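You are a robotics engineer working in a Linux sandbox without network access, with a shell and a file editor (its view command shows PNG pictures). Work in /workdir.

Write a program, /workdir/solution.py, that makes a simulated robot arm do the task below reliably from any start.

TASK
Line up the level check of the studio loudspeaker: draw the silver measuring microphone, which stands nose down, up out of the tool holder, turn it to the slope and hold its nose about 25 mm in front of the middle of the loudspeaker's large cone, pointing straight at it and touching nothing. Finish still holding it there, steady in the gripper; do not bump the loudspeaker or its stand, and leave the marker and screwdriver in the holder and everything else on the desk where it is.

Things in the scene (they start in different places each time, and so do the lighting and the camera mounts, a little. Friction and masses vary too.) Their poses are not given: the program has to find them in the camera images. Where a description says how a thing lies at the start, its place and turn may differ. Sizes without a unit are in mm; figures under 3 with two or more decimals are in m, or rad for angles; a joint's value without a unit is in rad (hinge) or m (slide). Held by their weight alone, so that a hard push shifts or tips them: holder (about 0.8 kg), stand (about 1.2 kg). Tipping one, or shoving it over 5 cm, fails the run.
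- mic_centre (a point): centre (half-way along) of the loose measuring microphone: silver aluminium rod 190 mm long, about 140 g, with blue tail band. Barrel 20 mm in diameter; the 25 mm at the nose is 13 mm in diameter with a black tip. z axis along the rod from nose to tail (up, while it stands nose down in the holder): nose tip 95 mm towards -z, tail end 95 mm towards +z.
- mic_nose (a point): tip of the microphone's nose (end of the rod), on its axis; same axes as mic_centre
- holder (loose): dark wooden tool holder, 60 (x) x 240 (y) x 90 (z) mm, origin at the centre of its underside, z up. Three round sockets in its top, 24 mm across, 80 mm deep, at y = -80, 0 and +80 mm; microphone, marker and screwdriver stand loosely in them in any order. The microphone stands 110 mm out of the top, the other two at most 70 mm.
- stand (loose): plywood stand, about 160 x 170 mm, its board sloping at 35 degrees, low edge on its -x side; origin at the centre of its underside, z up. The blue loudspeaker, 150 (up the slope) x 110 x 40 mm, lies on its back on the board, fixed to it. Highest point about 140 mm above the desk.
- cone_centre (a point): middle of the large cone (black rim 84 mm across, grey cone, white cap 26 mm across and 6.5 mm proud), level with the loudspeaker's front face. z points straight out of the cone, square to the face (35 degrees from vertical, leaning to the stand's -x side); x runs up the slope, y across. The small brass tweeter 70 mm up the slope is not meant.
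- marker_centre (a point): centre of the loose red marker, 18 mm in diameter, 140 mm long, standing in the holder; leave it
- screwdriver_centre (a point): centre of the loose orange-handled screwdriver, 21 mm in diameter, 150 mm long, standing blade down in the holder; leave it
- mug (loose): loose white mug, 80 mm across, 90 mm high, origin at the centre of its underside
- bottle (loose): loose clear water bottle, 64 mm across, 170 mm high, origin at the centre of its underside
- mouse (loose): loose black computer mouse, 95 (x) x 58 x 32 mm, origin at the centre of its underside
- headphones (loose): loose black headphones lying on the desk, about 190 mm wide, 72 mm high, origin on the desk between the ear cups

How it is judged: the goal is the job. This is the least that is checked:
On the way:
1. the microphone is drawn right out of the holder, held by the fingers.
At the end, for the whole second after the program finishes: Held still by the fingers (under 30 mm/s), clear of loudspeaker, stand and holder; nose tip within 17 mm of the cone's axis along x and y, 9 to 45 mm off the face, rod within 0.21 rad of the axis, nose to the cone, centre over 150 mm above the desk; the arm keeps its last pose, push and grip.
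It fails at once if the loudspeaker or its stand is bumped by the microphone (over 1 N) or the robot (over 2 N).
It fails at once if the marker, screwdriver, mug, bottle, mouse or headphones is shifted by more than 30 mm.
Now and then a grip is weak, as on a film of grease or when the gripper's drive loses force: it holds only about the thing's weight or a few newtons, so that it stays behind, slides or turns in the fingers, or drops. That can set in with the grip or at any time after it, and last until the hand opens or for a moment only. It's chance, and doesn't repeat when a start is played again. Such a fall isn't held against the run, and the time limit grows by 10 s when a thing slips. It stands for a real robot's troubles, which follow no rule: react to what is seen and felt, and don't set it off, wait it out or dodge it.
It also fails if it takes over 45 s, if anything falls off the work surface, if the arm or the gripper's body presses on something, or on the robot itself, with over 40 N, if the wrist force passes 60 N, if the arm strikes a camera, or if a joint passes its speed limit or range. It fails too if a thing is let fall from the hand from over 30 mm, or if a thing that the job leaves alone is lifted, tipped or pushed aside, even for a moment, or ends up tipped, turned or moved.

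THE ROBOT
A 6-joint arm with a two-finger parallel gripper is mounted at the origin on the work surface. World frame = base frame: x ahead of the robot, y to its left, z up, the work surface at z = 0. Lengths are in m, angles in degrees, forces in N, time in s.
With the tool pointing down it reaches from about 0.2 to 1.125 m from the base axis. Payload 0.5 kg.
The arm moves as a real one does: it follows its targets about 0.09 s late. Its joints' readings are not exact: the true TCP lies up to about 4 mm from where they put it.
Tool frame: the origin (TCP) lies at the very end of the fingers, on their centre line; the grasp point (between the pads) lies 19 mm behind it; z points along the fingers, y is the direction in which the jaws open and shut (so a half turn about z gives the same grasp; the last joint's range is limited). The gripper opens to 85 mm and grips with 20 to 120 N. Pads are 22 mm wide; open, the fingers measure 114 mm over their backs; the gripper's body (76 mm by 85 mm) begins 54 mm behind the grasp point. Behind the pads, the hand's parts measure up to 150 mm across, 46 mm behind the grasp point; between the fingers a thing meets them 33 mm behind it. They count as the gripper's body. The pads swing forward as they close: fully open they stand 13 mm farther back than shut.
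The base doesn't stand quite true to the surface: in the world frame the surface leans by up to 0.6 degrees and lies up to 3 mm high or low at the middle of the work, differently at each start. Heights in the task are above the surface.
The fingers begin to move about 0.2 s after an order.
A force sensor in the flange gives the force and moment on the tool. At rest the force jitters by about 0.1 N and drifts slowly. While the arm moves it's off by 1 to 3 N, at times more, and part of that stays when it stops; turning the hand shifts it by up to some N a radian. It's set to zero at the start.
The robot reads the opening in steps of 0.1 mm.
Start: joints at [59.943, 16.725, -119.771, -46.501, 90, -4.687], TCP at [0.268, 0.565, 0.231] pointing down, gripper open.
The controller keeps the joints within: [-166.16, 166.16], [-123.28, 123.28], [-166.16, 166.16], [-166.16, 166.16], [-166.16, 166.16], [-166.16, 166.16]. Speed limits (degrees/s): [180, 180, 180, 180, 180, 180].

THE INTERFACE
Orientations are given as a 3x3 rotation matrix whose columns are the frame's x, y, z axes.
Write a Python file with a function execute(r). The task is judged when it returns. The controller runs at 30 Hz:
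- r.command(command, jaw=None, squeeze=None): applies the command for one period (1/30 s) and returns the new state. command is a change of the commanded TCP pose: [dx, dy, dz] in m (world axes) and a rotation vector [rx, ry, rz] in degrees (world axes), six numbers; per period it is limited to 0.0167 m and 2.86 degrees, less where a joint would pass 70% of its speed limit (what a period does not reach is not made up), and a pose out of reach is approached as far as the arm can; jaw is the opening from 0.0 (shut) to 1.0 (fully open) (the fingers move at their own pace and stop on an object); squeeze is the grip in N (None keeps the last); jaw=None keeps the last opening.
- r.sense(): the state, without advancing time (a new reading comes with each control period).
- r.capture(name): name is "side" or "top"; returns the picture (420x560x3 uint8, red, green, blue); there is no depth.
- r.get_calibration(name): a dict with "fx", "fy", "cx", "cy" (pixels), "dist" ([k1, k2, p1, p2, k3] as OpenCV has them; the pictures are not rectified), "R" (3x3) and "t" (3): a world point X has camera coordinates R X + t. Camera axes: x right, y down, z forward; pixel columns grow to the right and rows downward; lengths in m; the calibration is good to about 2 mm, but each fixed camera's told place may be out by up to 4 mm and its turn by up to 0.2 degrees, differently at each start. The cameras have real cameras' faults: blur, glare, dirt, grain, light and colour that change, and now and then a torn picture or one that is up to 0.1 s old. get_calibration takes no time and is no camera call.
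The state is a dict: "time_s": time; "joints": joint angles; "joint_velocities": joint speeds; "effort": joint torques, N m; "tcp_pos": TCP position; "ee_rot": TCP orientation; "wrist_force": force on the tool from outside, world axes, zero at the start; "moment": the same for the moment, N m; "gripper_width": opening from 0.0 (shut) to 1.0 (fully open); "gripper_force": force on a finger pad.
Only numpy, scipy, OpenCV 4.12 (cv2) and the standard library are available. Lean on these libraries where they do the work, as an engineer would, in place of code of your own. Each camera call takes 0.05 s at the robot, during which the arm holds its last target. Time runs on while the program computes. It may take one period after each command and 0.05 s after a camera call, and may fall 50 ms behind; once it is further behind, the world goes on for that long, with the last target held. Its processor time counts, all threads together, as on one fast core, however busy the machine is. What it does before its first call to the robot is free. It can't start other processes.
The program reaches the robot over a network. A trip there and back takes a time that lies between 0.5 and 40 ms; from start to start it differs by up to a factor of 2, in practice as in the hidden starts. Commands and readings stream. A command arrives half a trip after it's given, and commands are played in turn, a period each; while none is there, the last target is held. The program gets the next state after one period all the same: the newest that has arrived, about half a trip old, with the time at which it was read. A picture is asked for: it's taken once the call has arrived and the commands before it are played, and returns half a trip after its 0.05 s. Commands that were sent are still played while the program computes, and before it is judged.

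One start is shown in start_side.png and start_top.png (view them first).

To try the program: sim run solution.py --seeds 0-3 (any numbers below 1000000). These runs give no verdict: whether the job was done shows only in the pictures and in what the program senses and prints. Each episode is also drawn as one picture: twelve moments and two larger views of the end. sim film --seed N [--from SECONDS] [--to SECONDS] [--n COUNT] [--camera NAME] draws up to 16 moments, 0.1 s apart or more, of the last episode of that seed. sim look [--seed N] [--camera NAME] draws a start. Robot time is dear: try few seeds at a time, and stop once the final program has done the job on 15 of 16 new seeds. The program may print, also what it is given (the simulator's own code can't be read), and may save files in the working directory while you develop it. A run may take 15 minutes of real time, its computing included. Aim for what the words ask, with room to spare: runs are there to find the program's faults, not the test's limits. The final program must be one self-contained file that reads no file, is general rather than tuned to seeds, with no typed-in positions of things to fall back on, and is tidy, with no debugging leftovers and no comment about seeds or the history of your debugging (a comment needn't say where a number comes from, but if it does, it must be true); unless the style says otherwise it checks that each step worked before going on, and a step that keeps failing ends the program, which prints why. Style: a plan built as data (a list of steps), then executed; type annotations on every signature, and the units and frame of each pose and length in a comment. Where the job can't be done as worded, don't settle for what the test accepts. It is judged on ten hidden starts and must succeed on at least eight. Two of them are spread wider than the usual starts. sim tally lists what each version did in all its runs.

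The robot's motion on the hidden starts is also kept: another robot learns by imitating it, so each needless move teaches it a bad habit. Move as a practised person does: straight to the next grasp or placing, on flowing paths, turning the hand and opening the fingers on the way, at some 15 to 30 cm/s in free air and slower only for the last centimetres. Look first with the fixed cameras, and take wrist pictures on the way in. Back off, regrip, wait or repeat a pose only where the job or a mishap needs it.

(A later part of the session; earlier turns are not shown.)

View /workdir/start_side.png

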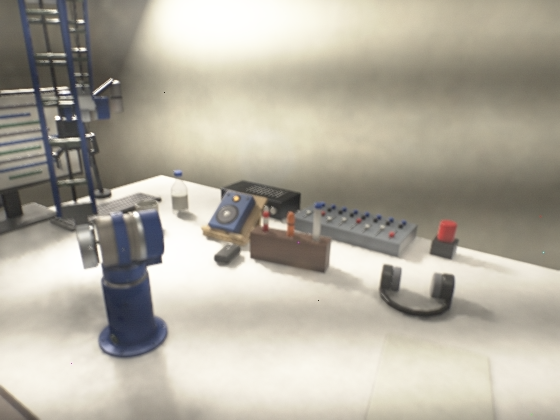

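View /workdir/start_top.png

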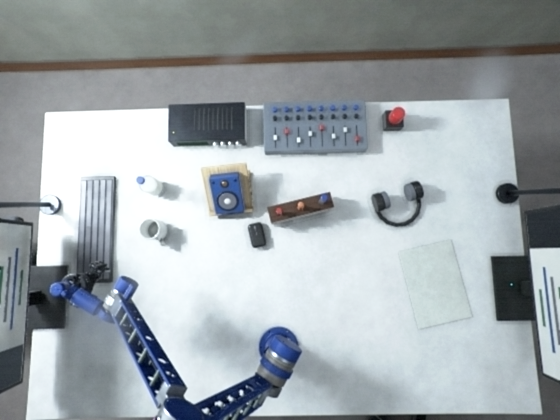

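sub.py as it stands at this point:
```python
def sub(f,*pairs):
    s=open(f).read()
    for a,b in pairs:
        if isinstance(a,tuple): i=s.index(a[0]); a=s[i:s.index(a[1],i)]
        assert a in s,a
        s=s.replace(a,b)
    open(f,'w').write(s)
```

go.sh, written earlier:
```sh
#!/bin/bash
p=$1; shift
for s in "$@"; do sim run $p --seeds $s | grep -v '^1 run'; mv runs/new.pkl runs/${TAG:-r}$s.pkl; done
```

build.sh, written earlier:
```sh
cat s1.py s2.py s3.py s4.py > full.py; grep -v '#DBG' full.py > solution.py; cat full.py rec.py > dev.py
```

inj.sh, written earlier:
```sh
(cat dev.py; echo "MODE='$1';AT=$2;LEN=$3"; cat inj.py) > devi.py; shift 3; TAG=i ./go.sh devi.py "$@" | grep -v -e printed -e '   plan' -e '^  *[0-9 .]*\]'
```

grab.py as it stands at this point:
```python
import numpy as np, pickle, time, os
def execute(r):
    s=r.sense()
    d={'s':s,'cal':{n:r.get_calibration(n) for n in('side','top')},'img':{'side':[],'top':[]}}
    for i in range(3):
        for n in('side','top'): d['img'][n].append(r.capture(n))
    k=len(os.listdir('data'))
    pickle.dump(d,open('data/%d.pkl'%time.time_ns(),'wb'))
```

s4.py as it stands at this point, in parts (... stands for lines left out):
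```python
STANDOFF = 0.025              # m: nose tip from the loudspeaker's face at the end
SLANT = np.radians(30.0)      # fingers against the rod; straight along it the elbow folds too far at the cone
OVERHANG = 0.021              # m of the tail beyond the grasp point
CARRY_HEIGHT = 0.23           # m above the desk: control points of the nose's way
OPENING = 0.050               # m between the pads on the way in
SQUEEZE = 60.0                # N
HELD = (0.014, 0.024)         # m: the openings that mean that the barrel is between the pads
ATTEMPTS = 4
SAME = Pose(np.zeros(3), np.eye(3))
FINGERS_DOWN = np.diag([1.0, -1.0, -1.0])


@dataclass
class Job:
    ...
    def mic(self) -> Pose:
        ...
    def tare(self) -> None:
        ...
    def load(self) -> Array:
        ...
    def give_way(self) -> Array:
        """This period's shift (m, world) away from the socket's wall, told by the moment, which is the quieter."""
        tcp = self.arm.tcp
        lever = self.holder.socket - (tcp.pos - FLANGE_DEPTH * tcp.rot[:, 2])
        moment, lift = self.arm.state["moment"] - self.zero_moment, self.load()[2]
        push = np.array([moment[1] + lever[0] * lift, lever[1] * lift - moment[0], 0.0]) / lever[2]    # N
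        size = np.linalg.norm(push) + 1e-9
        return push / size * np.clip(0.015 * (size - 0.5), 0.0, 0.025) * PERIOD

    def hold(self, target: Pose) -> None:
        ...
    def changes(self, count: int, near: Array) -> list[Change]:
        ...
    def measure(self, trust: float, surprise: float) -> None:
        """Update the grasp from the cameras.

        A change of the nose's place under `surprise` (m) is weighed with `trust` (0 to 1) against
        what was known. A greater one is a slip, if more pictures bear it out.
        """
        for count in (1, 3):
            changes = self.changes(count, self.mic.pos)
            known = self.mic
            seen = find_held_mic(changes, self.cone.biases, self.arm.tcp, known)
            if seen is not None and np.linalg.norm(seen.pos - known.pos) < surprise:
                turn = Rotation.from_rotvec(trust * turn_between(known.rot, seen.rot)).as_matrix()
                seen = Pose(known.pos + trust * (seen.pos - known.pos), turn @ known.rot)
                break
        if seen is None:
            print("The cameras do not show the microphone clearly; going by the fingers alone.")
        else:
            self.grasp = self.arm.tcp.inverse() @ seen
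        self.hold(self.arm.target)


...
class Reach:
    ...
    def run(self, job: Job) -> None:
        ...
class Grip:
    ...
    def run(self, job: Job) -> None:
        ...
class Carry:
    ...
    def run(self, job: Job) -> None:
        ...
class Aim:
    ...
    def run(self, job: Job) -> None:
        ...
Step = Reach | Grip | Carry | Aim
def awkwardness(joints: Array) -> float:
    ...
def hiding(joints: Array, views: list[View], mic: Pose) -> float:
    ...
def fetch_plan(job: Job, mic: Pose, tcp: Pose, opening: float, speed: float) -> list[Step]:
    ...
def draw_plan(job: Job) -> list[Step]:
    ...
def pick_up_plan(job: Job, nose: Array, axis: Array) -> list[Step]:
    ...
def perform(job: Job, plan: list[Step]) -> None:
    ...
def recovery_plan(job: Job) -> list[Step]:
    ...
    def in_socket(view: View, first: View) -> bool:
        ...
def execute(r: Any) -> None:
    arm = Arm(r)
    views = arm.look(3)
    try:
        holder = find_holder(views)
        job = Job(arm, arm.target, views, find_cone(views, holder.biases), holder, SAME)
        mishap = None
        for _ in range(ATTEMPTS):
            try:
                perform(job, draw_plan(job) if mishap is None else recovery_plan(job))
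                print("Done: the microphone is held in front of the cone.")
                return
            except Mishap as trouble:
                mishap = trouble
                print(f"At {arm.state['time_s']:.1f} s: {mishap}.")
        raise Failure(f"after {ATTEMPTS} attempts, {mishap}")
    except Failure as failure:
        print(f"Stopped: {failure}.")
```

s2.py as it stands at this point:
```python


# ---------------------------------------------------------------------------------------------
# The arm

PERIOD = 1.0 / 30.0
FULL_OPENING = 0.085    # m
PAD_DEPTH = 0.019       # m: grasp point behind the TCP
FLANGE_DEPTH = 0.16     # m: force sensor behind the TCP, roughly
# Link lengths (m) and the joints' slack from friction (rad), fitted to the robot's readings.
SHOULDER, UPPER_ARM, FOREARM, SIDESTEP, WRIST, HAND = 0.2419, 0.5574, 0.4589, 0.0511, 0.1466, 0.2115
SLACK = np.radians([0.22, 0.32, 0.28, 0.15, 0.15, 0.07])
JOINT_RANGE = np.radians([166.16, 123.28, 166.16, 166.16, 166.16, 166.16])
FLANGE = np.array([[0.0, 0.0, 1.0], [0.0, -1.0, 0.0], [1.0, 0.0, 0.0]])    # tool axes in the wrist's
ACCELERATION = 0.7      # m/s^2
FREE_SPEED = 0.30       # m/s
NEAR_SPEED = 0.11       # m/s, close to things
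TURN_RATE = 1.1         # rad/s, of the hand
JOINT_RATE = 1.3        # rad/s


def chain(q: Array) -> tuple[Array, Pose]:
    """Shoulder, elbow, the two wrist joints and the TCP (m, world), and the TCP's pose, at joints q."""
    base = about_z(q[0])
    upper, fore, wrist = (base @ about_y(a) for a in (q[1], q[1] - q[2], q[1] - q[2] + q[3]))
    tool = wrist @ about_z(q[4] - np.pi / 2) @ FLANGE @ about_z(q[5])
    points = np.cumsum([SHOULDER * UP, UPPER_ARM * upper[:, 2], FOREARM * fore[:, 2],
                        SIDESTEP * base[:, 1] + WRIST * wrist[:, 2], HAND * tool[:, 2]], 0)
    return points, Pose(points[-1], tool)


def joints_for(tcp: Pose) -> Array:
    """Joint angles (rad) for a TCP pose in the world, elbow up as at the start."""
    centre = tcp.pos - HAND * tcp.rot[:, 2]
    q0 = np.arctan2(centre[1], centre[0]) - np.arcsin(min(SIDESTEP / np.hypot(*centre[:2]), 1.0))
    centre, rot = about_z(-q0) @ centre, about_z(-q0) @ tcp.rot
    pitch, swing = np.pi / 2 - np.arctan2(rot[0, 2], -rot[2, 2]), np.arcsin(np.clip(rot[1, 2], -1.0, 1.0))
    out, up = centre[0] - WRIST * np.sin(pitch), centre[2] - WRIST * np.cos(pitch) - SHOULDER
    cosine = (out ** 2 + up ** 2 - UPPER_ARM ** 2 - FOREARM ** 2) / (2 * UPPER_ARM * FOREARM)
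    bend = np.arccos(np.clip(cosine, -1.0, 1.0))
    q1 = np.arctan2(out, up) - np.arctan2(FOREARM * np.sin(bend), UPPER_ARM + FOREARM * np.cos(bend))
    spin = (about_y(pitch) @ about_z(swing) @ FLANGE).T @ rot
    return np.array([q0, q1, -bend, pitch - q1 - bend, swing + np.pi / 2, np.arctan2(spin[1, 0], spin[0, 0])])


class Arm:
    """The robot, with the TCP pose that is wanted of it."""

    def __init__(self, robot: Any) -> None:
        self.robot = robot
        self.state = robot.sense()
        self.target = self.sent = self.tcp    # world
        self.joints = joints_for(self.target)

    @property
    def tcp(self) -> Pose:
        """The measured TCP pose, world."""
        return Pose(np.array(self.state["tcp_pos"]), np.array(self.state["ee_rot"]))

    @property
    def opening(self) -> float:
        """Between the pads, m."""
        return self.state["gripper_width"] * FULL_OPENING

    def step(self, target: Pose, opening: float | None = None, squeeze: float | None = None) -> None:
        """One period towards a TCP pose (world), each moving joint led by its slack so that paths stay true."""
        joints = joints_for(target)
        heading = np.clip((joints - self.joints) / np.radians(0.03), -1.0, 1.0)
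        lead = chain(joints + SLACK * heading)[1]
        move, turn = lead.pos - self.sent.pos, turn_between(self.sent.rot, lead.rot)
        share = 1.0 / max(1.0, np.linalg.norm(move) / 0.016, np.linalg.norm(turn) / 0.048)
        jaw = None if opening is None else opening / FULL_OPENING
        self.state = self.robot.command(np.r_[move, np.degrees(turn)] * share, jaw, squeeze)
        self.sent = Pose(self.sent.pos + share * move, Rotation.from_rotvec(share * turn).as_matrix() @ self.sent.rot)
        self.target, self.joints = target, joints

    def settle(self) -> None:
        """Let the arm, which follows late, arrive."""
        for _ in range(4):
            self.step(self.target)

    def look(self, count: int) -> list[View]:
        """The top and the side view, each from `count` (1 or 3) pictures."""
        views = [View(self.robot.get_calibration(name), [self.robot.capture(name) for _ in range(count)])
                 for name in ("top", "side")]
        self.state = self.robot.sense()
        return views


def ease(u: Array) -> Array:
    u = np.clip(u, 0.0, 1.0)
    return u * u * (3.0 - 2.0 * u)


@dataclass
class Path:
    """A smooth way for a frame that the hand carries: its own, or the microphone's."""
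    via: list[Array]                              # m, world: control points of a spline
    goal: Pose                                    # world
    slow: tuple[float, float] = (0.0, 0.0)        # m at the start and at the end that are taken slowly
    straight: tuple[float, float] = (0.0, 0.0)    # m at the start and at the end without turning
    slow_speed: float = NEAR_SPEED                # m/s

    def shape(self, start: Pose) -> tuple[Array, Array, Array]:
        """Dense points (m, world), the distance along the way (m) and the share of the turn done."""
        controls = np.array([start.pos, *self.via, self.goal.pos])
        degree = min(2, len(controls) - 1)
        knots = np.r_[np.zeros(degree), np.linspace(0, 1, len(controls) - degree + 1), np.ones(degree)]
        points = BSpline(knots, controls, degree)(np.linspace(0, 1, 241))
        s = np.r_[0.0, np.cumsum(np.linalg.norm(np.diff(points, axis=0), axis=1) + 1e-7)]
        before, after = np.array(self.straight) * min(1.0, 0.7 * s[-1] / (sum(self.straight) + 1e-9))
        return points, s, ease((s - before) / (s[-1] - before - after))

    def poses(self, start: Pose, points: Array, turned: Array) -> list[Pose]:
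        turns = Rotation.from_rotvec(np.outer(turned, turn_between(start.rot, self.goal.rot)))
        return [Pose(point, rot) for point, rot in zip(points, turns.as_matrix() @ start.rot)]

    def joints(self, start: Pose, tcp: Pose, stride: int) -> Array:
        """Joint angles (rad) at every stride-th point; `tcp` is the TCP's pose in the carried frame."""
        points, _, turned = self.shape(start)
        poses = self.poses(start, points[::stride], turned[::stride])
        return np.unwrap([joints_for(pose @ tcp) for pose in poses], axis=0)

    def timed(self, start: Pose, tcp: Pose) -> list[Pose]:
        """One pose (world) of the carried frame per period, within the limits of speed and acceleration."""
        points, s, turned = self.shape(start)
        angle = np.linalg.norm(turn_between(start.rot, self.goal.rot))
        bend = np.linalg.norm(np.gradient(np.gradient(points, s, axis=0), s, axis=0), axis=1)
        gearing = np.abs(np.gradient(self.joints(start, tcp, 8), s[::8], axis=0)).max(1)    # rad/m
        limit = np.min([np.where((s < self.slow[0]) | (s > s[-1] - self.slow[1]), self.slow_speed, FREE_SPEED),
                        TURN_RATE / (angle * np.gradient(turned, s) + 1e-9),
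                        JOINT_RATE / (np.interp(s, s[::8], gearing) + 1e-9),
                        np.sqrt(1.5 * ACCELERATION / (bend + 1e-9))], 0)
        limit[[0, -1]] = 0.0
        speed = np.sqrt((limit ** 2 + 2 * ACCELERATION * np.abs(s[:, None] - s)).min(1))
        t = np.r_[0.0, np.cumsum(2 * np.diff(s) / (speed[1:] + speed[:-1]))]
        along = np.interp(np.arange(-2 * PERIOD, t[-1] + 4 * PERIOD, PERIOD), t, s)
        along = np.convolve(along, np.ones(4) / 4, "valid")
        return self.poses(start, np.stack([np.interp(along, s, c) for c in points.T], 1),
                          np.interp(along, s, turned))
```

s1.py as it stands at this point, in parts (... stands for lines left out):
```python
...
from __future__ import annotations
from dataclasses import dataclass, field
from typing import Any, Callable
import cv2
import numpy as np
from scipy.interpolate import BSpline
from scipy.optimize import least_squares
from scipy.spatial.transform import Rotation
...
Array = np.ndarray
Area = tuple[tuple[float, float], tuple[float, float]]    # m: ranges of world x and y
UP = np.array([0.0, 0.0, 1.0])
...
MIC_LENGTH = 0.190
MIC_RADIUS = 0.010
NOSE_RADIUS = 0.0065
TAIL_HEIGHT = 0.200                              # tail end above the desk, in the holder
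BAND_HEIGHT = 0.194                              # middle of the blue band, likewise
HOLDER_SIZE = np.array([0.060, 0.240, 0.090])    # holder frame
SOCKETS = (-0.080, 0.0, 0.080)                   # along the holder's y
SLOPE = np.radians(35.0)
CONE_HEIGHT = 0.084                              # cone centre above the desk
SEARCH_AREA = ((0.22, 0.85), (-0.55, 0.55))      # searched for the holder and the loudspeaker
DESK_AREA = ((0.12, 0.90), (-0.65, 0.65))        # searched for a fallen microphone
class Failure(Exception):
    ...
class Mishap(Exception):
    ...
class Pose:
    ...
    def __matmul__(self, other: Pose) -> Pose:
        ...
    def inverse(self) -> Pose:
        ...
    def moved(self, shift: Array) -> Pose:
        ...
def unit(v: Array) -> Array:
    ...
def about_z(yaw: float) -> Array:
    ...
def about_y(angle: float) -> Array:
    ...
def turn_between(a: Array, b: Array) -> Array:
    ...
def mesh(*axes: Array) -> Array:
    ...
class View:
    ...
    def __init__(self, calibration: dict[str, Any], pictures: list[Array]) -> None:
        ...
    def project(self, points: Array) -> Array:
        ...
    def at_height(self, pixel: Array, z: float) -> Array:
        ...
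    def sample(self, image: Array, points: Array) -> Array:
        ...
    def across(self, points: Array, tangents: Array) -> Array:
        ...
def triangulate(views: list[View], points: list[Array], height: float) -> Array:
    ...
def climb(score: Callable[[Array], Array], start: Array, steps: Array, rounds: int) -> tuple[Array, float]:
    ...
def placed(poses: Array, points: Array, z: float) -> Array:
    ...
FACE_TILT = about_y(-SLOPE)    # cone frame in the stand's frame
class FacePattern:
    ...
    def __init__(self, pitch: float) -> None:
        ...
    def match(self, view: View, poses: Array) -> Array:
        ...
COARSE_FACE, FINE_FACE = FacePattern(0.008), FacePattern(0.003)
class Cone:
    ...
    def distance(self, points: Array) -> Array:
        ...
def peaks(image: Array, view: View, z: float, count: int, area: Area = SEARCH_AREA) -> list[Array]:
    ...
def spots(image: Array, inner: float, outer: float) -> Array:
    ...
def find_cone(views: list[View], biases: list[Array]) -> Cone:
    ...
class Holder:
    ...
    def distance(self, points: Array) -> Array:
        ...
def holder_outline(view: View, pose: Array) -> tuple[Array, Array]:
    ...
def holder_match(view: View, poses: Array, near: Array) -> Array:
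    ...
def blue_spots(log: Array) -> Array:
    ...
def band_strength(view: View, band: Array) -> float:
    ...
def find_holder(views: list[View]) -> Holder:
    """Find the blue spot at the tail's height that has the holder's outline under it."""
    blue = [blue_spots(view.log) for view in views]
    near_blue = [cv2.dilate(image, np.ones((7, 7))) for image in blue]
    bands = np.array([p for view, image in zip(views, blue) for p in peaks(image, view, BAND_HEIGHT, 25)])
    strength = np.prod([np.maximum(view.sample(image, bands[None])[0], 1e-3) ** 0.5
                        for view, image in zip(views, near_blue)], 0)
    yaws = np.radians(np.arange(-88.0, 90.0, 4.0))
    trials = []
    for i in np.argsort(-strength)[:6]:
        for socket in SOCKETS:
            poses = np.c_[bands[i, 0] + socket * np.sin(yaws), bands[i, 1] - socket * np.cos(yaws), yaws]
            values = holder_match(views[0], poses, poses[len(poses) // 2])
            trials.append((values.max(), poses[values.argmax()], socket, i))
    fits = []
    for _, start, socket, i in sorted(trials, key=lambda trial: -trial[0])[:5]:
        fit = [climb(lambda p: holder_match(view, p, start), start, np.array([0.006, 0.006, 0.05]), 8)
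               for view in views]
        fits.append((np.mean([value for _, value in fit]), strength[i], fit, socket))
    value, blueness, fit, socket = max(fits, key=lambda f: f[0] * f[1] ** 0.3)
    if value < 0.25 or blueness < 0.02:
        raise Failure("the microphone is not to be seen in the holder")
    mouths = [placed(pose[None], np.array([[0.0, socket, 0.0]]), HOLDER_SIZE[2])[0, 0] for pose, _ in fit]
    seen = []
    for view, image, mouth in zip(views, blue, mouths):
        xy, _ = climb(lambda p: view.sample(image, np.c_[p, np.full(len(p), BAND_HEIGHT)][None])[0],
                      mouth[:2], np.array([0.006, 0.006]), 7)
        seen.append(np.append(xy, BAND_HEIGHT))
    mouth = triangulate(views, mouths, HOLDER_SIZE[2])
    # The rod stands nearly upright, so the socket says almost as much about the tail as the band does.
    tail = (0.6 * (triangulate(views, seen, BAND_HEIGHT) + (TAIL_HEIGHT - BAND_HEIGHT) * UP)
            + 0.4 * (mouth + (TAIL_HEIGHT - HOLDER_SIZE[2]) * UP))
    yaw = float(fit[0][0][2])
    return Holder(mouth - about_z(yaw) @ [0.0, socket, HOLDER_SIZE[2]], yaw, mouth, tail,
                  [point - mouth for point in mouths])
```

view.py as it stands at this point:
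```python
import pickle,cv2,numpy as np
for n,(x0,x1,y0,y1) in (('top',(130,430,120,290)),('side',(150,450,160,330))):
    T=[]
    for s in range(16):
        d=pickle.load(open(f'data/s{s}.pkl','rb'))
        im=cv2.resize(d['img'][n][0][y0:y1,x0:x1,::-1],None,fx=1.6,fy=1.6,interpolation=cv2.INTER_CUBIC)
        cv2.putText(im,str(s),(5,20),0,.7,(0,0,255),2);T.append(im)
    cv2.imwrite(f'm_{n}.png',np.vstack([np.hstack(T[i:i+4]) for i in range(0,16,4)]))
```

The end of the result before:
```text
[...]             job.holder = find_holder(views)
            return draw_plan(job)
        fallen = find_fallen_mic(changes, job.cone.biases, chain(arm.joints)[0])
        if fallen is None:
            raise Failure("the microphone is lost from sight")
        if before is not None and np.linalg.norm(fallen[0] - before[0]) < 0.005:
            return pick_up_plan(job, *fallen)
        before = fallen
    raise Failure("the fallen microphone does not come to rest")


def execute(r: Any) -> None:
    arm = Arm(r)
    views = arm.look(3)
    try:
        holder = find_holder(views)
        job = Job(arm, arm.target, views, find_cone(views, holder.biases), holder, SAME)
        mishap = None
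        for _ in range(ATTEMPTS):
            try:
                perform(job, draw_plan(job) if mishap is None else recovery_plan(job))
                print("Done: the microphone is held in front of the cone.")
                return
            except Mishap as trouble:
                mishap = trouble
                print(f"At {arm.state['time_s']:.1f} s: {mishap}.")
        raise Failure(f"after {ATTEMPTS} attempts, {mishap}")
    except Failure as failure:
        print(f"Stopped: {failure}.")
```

```bash
cd /workdir; python3 - <<'E'
from sub import sub
sub('s4.py',(("def execute","        mishap = None"),'''def survey(arm: Arm) -> Job:
    """Find the holder and the loudspeaker, with fresh pictures if need be."""
    reason = None
    for _ in range(ATTEMPTS):
        views = arm.look(3)
        try:
            holder = find_holder(views)
            return Job(arm, arm.target, views, find_cone(views, holder.biases), holder, SAME)
        except Failure as failure:
            reason = failure
    raise reason


def execute(r: Any) -> None:
    arm = Arm(r)
    try:
        job = survey(arm)
'''),
('''        if seen is None:
            print("The cam''','''        tcp = self.arm.tcp
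        self.hold(self.arm.target)
        if seen is None:
            print("The cam'''),('''self.arm.tcp.inverse() @ seen
        self.hold(self.arm.target)
''','''tcp.inverse() @ seen
'''),("PERIOD = 1.0 / 30.0","PERIOD = 1.0 / 30.0") if 0 else ("ATTEMPTS = 4","ATTEMPTS = 4"))
sub('s2.py',("PERIOD = 1.0 / 30.0\n","PERIOD = 1.0 / 30.0     # s\n"))
sub('s1.py',("    mouths = [placed","    print('   holder',round(value,2),round(float(blueness),2),[round(v,2) for _,v in fit],'rival',max([round(float(f[0]*f[1]**.3/(value*blueness**.3)),2) for f in fits if np.linalg.norm(f[2][0][0][:2]-fit[0][0][:2])>.02 or f[3]!=socket],default=0)) #DBG\n    mouths = [placed"))
E
sh build.sh; python3 - <<'E'
import pickle,glob,numpy as np
o=[]
for f in glob.glob('runs/[bc]*.pkl'):
    L=pickle.load(open(f,'rb'))['log']; F=np.array([s['wrist_force'] for s in L if s['gripper_width']>.5]); o.append(round(np.linalg.norm(np.diff(F,axis=0),axis=1).max(),1))
print(np.sort(o))
E
for s in $(seq 100 139); do sim run grab.py --seeds $s >/dev/null; mv data/1???????????*.pkl data/s$s.pkl; done
cat > t8.py <<'E'
import pickle,io,contextlib
from full import *
np.set_printoptions(legacy='1.25',suppress=True,precision=3,linewidth=300)
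class R:
    def __init__(s,st): s.st=st
    def sense(s): return s.st
T=[]
for s in range(100,140):
    d=pickle.load(open(f'data/s{s}.pkl','rb')); V=[View(d['cal'][n],d['img'][n]) for n in('top','side')]; b=io.StringIO()
    with contextlib.redirect_stdout(b):
        h=find_holder(V); c=find_cone(V,h.biases); a=Arm(R(d['s'])); draw_plan(Job(a,a.target,V,c,h,SAME))
    l=b.getvalue().split('\n'); print(s,l[0],l[1],l[2][l[2].rindex('['):],((h.tail-h.socket)[:2]*1e3).round())
    v=V[0]; im=cv2.resize(v.image[125:245,150:400,::-1].clip(0,255).astype(np.uint8),None,fx=1.55,fy=1.55,interpolation=cv2.INTER_CUBIC)
    for p in (h.tail,c.centre,c.centre+.07*c.rot[:,0],*[h.centre+about_z(h.yaw)@[x,y,.09] for x in(-.03,.03) for y in(-.12,.12)]): cv2.circle(im,tuple(((v.project(p)-[150,125]+.5)*1.55).astype(int)),2,(0,255,0),-1)
    cv2.putText(im,str(s),(3,15),0,.5,(0,0,255),1); T.append(im)
cv2.imwrite('z.png',np.vstack([np.hstack(T[i:i+5]) for i in range(0,40,5)]))
E
OPENBLAS_NUM_THREADS=1 python3 t8.py
```

View /workdir/z.png

```text
[3.  3.5 3.5 3.5 3.5 3.6 3.6 3.6 3.6 3.7 3.7 3.7 3.8 3.8 3.8 3.9 4.  4.1
 4.3]
100    holder 0.49 0.34 [0.54, 0.44] rival 0.55    cone [0.9  0.89] [ 0.495 -0.117  0.083] 0.207 [-8.671  1.639] [-11.238  17.466] [ -46.    1. -147.  -45.  133.   17.] [ 2. -2.]
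101    holder 0.61 0.3 [0.61, 0.61] rival 0.53    cone [0.89 0.72] [0.596 0.162 0.084] -0.078 [-0.748 -0.35 ] [4.797 2.921] [  28.   17. -141.  -79.   46.  -52.] [-2.  0.]
102    holder 0.59 0.25 [0.55, 0.63] rival 0.49    cone [0.87 0.86] [ 0.504 -0.221  0.082] 0.034 [-10.57 -10.12] [ -4.844 -12.439] [ -54.    6. -143.  -48.  134.   20.] [-1. -0.]
103    holder 0.53 0.26 [0.42, 0.64] rival 0.7    cone [0.84 0.77] [0.455 0.044 0.084] 0.073 [-2.898 -0.073] [-11.306   5.676] [   4.   -8. -154.  -63.   79.  -20.] [-3.  2.]
104    holder 0.51 0.29 [0.5, 0.51] rival 0.63    cone [0.9  0.81] [ 0.449 -0.152  0.083] -0.045 [-4.505 -1.092] [-2.95  4.63] [ -54.   -3. -155.  -55.  134.   27.] [3. 0.]
105    holder 0.51 0.28 [0.48, 0.53] rival 0.63    cone [0.91 0.91] [ 0.507 -0.268  0.084] 0.017 [ 0.398 -5.124] [-6.67  -6.478] [ -57.    8. -139.  -44.  133.   18.] [0. 0.]
106    holder 0.66 0.32 [0.69, 0.63] rival 0.64    cone [0.89 0.68] [0.535 0.237 0.084] -0.209 [1.278 3.3  ] [3.615 4.558] [  41.   12. -135.  -49.   46.  -24.] [-2. -1.]
107    holder 0.65 0.29 [0.69, 0.61] rival 0.56    cone [0.91 0.91] [ 0.515 -0.268  0.084] 0.249 [-7.45   4.424] [-13.609   0.287] [ -56.   11. -130.  -27.  129.    1.] [0. 1.]
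108    holder 0.63 0.34 [0.69, 0.57] rival 0.56    cone [0.9  0.92] [ 0.516 -0.303  0.086] 0.196 [12.01  5.81] [14.311 11.916] [ -58.   12. -128.  -27.  130.    3.] [-0. -1.]
109    holder 0.58 0.29 [0.6, 0.55] rival 0.49    cone [0.9  0.79] [0.436 0.229 0.085] -0.027 [ 2.16  10.135] [ 1.798 12.77 ] [  48.    4. -148.  -58.   45.  -29.] [-1.  0.]
110    holder 0.65 0.28 [0.64, 0.67] rival 0.56    cone [0.89 0.61] [0.602 0.272 0.085] 0.097 [7.547 1.971] [6.339 3.731] [  36.   20. -136.  -80.   47.  -55.] [-1.  0.]
111    holder 0.6 0.24 [0.57, 0.63] rival 0.58    cone [0.88 0.91] [ 0.55  -0.127  0.088] 0.236 [24.327 16.851] [19.327 17.052] [ -42.    6. -141.  -46.  134.   20.] [-1. -0.]
112    holder 0.62 0.24 [0.63, 0.62] rival 0.52    cone [0.87 0.84] [ 0.492 -0.144  0.083] -0.128 [-0.463 -8.21 ] [ 2.191 -4.894] [ -46.    5. -156.  -77.  135.   44.] [1. 1.]
113    holder 0.59 0.32 [0.53, 0.64] rival 0.55    cone [0.89 0.86] [ 0.576 -0.201  0.084] -0.168 [-1.742  2.703] [-0.552  6.246] [ -43.   14. -146.  -81.  134.   52.] [ 0. -1.]
114    holder 0.55 0.25 [0.59, 0.51] rival 0.51    cone [0.85 0.62] [0.561 0.261 0.085] -0.018 [4.903 6.865] [5.218 7.98 ] [  40.   16. -137.  -67.   45.  -41.] [-3. -0.]
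115    holder 0.64 0.19 [0.66, 0.62] rival 0.46    cone [0.86 0.31] [0.619 0.242 0.084] -0.042 [ 6.592 -3.654] [ 6.592 -3.654] [  34.   19. -134.  -71.   46.  -47.] [-0.  0.]
116    holder 0.46 0.2 [0.4, 0.51] rival 0.38    cone [0.87 0.83] [ 0.44  -0.177  0.087] 0.02 [19.182  5.99 ] [19.663 10.682] [ -58.   -4. -150.  -43.  133.   16.] [1. 1.]
117    holder 0.64 0.28 [0.65, 0.62] rival 0.52    cone [0.9  0.89] [ 0.498 -0.193  0.084] -0.058 [ 3.388 -5.572] [ 7.283 -4.649] [ -52.    4. -149.  -60.  135.   31.] [-1. -1.]
118    holder 0.64 0.33 [0.62, 0.66] rival 0.47    cone [0.86 0.81] [0.536 0.214 0.086] 0.191 [15.236  4.849] [13.596 -1.13 ] [  34.   17. -149.  -97.   49.  -66.] [-1. -0.]
119    holder 0.64 0.28 [0.6, 0.67] rival 0.52    cone [0.91 0.9 ] [ 0.49  -0.118  0.084] -0.255 [ 2.014 -1.331] [6.282 1.667] [ -37.    1. -156.  -77.  124.   39.] [-0. -1.]
120    holder 0.57 0.3 [0.63, 0.5] rival 0.42    cone [0.89 0.86] [ 0.543 -0.216  0.083] -0.051 [-9.605  2.673] [-1.052  7.143] [ -49.   10. -144.  -62.  135.   34.] [-0.  0.]
121    holder 0.55 0.27 [0.59, 0.51] rival 0.51    cone [0.89 0.9 ] [ 0.562 -0.197  0.086] -0.067 [ 9.816 12.297] [13.303 17.299] [ -45.   11. -144.  -69.  135.   40.] [-2.  0.]
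122    holder 0.58 0.22 [0.54, 0.61] rival 0.49    cone [0.9  0.89] [ 0.525 -0.263  0.085] -0.209 [13.321 -0.294] [ 8.55  -3.393] [ -53.   10. -146.  -70.  135.   41.] [-1. -2.]
123    holder 0.4 0.19 [0.43, 0.37] rival 0.53    cone [0.88 0.76] [0.577 0.213 0.085] -0.139 [10.821  0.82 ] [ 1.61  -2.805] [  35.   15. -137.  -63.   45.  -37.] [1. 0.]
124    holder 0.63 0.25 [0.68, 0.58] rival 0.61    cone [0.89 0.75] [0.551 0.291 0.082] 0.004 [-17.974  -6.774] [-23.53   -2.176] [  43.   16. -136.  -65.   45.  -39.] [ 0. -1.]
125    holder 0.51 0.2 [0.49, 0.53] rival 0.6    cone [0.88 0.88] [ 0.402 -0.246  0.084] 0.193 [-1.406  2.478] [5.042 4.412] [ -67.    1. -139.  -21.  126.   -7.] [-0. -0.]
126    holder 0.56 0.23 [0.6, 0.52] rival 0.55    cone [0.93 0.93] [ 0.455 -0.176  0.085] 0.223 [6.173 4.822] [3.48  3.572] [ -56.   -0. -143.  -30.  130.    3.] [0. 1.]
127    holder 0.59 0.2 [0.59, 0.59] rival 0.4    cone [0.87 0.86] [ 0.568 -0.23   0.084] 0.159 [1.255 0.269] [3.186 0.335] [ -49.   12. -133.  -42.  133.   17.] [-3. -0.]
128    holder 0.58 0.33 [0.6, 0.57] rival 0.5    cone [0.88 0.86] [0.615 0.197 0.082] 0.154 [-10.499  -8.314] [-8.163 -1.615] [  27.   22. -142.  -98.   51.  -71.] [ 1. -1.]
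129    holder 0.6 0.25 [0.62, 0.59] rival 0.47    cone [0.9  0.83] [0.536 0.215 0.085] -0.075 [9.233 4.855] [4.887 2.413] [  38.   12. -142.  -67.   45.  -39.] [-1. -0.]
130    holder 0.57 0.31 [0.49, 0.64] rival 0.6    cone [0.86 0.82] [0.504 0.172 0.084] -0.025 [ 2.343 -1.558] [ 1.678 -5.419] [  35.   10. -150.  -78.   46.  -47.] [-1. -1.]
131    holder 0.55 0.2 [0.58, 0.52] rival 0.49    cone [0.9  0.84] [ 0.424 -0.225  0.084] 0.022 [1.081 0.278] [ 2.166 -4.932] [ -64.   -2. -146.  -35.  131.    8.] [-1.  0.]
132    holder 0.58 0.28 [0.65, 0.51] rival 0.62    cone [0.88 0.83] [0.534 0.096 0.085] 0.212 [1.005 8.853] [0.48  9.131] [  15.   11. -153.  -95.   61.  -61.] [-2.  0.]
133    holder 0.58 0.26 [0.51, 0.64] rival 0.57    cone [0.89 0.85] [ 0.524 -0.179  0.082] 0.187 [ -7.237 -11.185] [-11.747 -20.273] [ -49.    6. -140.  -42.  133.   15.] [-1. -2.]
134    holder 0.56 0.24 [0.59, 0.53] rival 0.6    cone [0.88 0.75] [0.506 0.211 0.085] 0.059 [8.648 2.992] [-4.944 -2.003] [  38.   12. -149.  -80.   46.  -50.] [-2. -1.]
135    holder 0.46 0.26 [0.51, 0.42] rival 0.58    cone [0.88 0.82] [ 0.578 -0.224  0.086] 0.012 [8.628 9.552] [12.766 11.309] [ -47.   12. -138.  -58.  135.   32.] [2. 0.]
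136    holder 0.62 0.29 [0.58, 0.66] rival 0.51    cone [0.91 0.91] [ 0.501 -0.24   0.083] -0.162 [-2.754 -6.249] [-1.952 -5.197] [ -54.    7. -148.  -65.  135.   36.] [-1. -1.]
137    holder 0.47 0.15 [0.51, 0.43] rival 0.44    cone [0.89 0.85] [ 0.438 -0.221  0.084] -0.078 [ 6.43  -6.462] [ -2.954 -13.32 ] [ -61.   -1. -150.  -47.  134.   19.] [0. 0.]
138    holder 0.54 0.26 [0.58, 0.5] rival 0.53    cone [0.89 0.9 ] [ 0.51  -0.257  0.083] -0.175 [-11.043  -1.412] [-9.246 -4.098] [ -54.    9. -146.  -65.  135.   36.] [1. 1.]
139    holder 0.58 0.27 [0.53, 0.63] rival 0.61    cone [0.91 0.88] [ 0.535 -0.097  0.083] -0.14 [-10.516  -0.695] [-8.055  2.37 ] [ -35.   12. -156.  -95.  132.   59.] [3. 1.]
```

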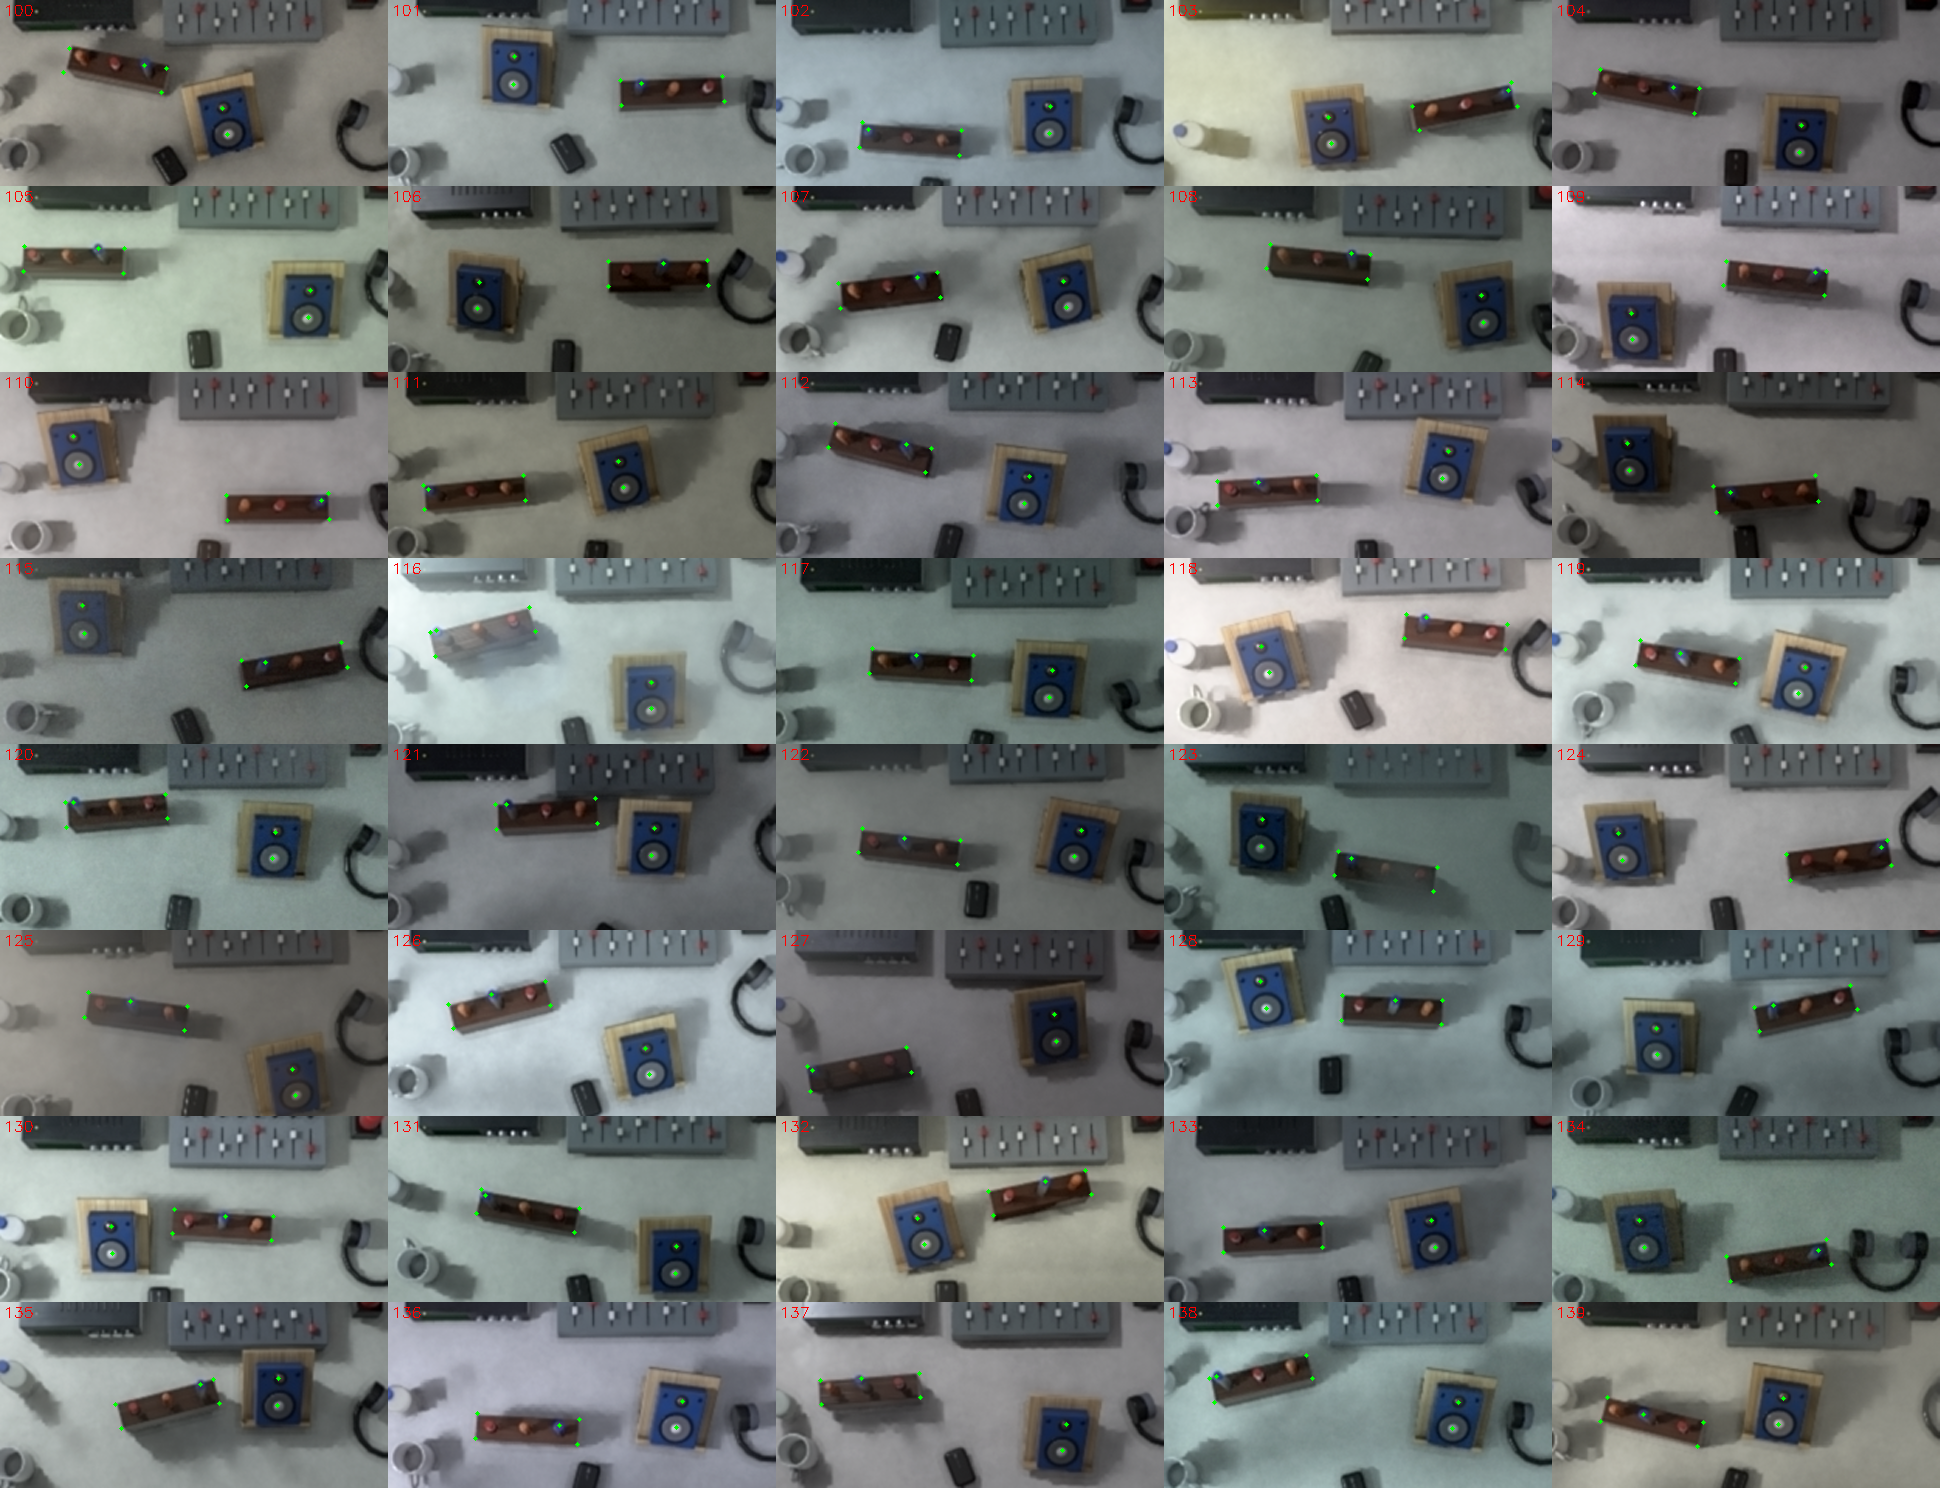

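```bash
cd /workdir; TAG=c ./go.sh dev.py 111 116 103 | grep -v -e printed -e '   plan' -e '^  *[0-9 .]*\]'; sh inj.sh open 2.0 10 24;  sh inj.sh open 0.3 10 124; sh inj.sh open 2.3 10 107; sim tally | tail -5
```

```text
seed 111: ran (9.68 s, 0.31 s of it while the program computed)
  peaks (forces smoothed over 0.04 s; joint_speed as a share of its limit): {'wrist_N': 2.38, 'joint_speed': 0.28}
       holder 0.6 0.24 [0.57, 0.63] rival 0.57
       cone [0.88 0.91] [ 0.5504 -0.1275  0.0878] 0.236 [24.3272 16.851 ] [19.5034 17.5534]
       held 631 [ 0.0151  0.3929 -2.976  -7.5575] 1
       held 489 [-0.0241 -2.2941 -0.6348  7.4886] 1
    Nose 19 mm off the face, -1 and 6 mm off the axis, rod 0.02 rad off it.
    Done: the microphone is held in front of the cone.
seed 111 drawn, picture: /workdir/pics/film_93_111.png
seed 116: ran (10.32 s, 0.32 s of it while the program computed)
  peaks (forces smoothed over 0.04 s; joint_speed as a share of its limit): {'wrist_N': 2.71, 'joint_speed': 0.34}
       holder 0.46 0.19 [0.4, 0.51] rival 0.41
       cone [0.87 0.83] [ 0.4397 -0.1773  0.0867] 0.02 [19.378  5.99 ] [19.8289 10.4809]
       held 596 [ 0.0144  1.6547  0.8684 -6.4557] 1
       held 509 [-0.0101  0.3946  0.9056  0.4814] 1
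    Nose 23 mm off the face, -2 and 6 mm off the axis, rod 0.01 rad off it.
    Done: the microphone is held in front of the cone.
seed 116 drawn, picture: /workdir/pics/film_94_116.png
seed 103: ran (11.26 s, 0.27 s of it while the program computed)
  peaks (forces smoothed over 0.04 s; joint_speed as a share of its limit): {'wrist_N': 4.48, 'joint_speed': 0.26}
       holder 0.53 0.26 [0.42, 0.63] rival 0.69
       cone [0.84 0.77] [0.4546 0.0443 0.0838] 0.07 [-2.65  0.27] [-10.373    5.8134]
       held 811 [ 0.0195 -4.8308  0.1893 -0.7391] 1
       held 662 [-0.0205 -0.9235 -0.9944 -7.0836] 1
    Nose 28 mm off the face, -5 and 1 mm off the axis, rod 0.02 rad off it.
    Done: the microphone is held in front of the cone.
seed 103 drawn, picture: /workdir/pics/film_95_103.png
seed 24: ran (35.82 s, 0.89 s of it while the program computed)
  peaks (forces smoothed over 0.04 s; joint_speed as a share of its limit): {'wrist_N': 31.55, 'joint_speed': 0.42}
       holder 0.68 0.28 [0.68, 0.67] rival 0.66
       cone [0.89 0.72] [0.5917 0.2569 0.0844] -0.225 [ 6.666  -2.1632] [-0.2081 -6.8581]
    At 8.3 s: the microphone slipped out of the fingers.
       fallen [0.099 0.147 0.064 0.036 0.017 0.02 ]
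       fallen [0.5065 0.0312 0.0404] [0.331  0.0066 0.0364] 0.17722378435423083
       fallen [0.081 0.148 0.042 0.035 0.024 0.021]
       fallen [0.5063 0.0343 0.0384] [0.331  0.0066 0.0364] 0.17745545961413334
    At 16.5 s: the hand ran into something.
       fallen [0.102 0.151 0.044 0.035 0.014 0.014]
       fallen [0.5063 0.0343 0.0384] [0.331  0.0066 0.0364] 0.17745545961413334
       fallen [0.096 0.153 0.045 0.035 0.025 0.013]
       fallen [0.5063 0.0343 0.0384] [0.331  0.0066 0.0364] 0.17745545961413334
    At 25.5 s: the hand ran into something.
       fallen [0.087 0.151 0.044 0.032 0.016 0.025]
       fallen [0.5063 0.0343 0.0384] [0.331  0.0066 0.0364] 0.17745545961413334
       fallen [0.089 0.155 0.041 0.036 0.014 0.025]
       fallen [0.5063 0.0343 0.0384] [0.331  0.0066 0.0364] 0.17745545961413334
    At 34.5 s: the hand ran into something.
    Stopped: after 4 attempts, the hand ran into something.
seed 24 drawn, picture: /workdir/pics/film_96_24.png
seed 124: ran (15.01 s, 0.26 s of it while the program computed)
  peaks (forces smoothed over 0.04 s; joint_speed as a share of its limit): {'wrist_N': 2.6, 'joint_speed': 0.26}
       holder 0.63 0.25 [0.68, 0.58] rival 0.61
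       cone [0.89 0.75] [0.5512 0.2911 0.0819] 0.014 [-17.974  -6.774] [-24.0674  -2.7195]
    At 6.5 s: the microphone slipped out of the fingers.
       held 623 [-0.0075 -0.1058 -0.5047  0.0892] 1
       held 599 [ 0.0035 -1.9803  2.727  -0.6635] 1
    Nose 23 mm off the face, -3 and -2 mm off the axis, rod 0.00 rad off it.
    Done: the microphone is held in front of the cone.
seed 124 drawn, picture: /workdir/pics/film_97_124.png
seed 107: ran (25.35 s, 0.69 s of it while the program computed)
  peaks (forces smoothed over 0.04 s; joint_speed as a share of its limit): {'wrist_N': 10.03, 'joint_speed': 0.42}
       holder 0.65 0.29 [0.69, 0.61] rival 0.56
       cone [0.92 0.91] [ 0.5145 -0.268   0.0836] 0.249 [-7.793  4.424] [-14.6209   0.7433]
    At 7.4 s: the microphone slipped out of the fingers.
       fallen [0.154 0.024 0.018 0.022 0.024 0.005]
       fallen [ 0.4759 -0.4322  0.0096] [ 0.3018 -0.4693  0.0096] 0.17800000000000002
       fallen [0.148 0.024 0.02  0.02  0.025 0.005]
       fallen [ 0.4759 -0.4322  0.0096] [ 0.3018 -0.4693  0.0096] 0.17800000000000002
       held 647 [-0.0464  3.1119  0.5453  6.0368] 4
       held 340 [-0.0221 -0.1438 -0.7218 -3.7245] 1
    Nose 24 mm off the face, 0 and 3 mm off the axis, rod 0.01 rad off it.
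    Done: the microphone is held in front of the cone.
seed 107 drawn, picture: /workdir/pics/film_98_107.png
version 17, dev.py: 3 runs, on seeds 103,111,116; peak wrist force 4 N, highest fall 0 mm, largest shift of a thing to be left alone 5 mm
version 18, devi.py: 1 runs, on seeds 24; peak wrist force 32 N, highest fall 194 mm, largest shift of a thing to be left alone 2 mm
version 19, devi.py: 1 runs, on seeds 124; peak wrist force 3 N, highest fall 33 mm, largest shift of a thing to be left alone 0 mm
version 20, devi.py: 1 runs, on seeds 107; peak wrist force 10 N, highest fall 134 mm, largest shift of a thing to be left alone 0 mm
The program as it stands hasn't run.
```

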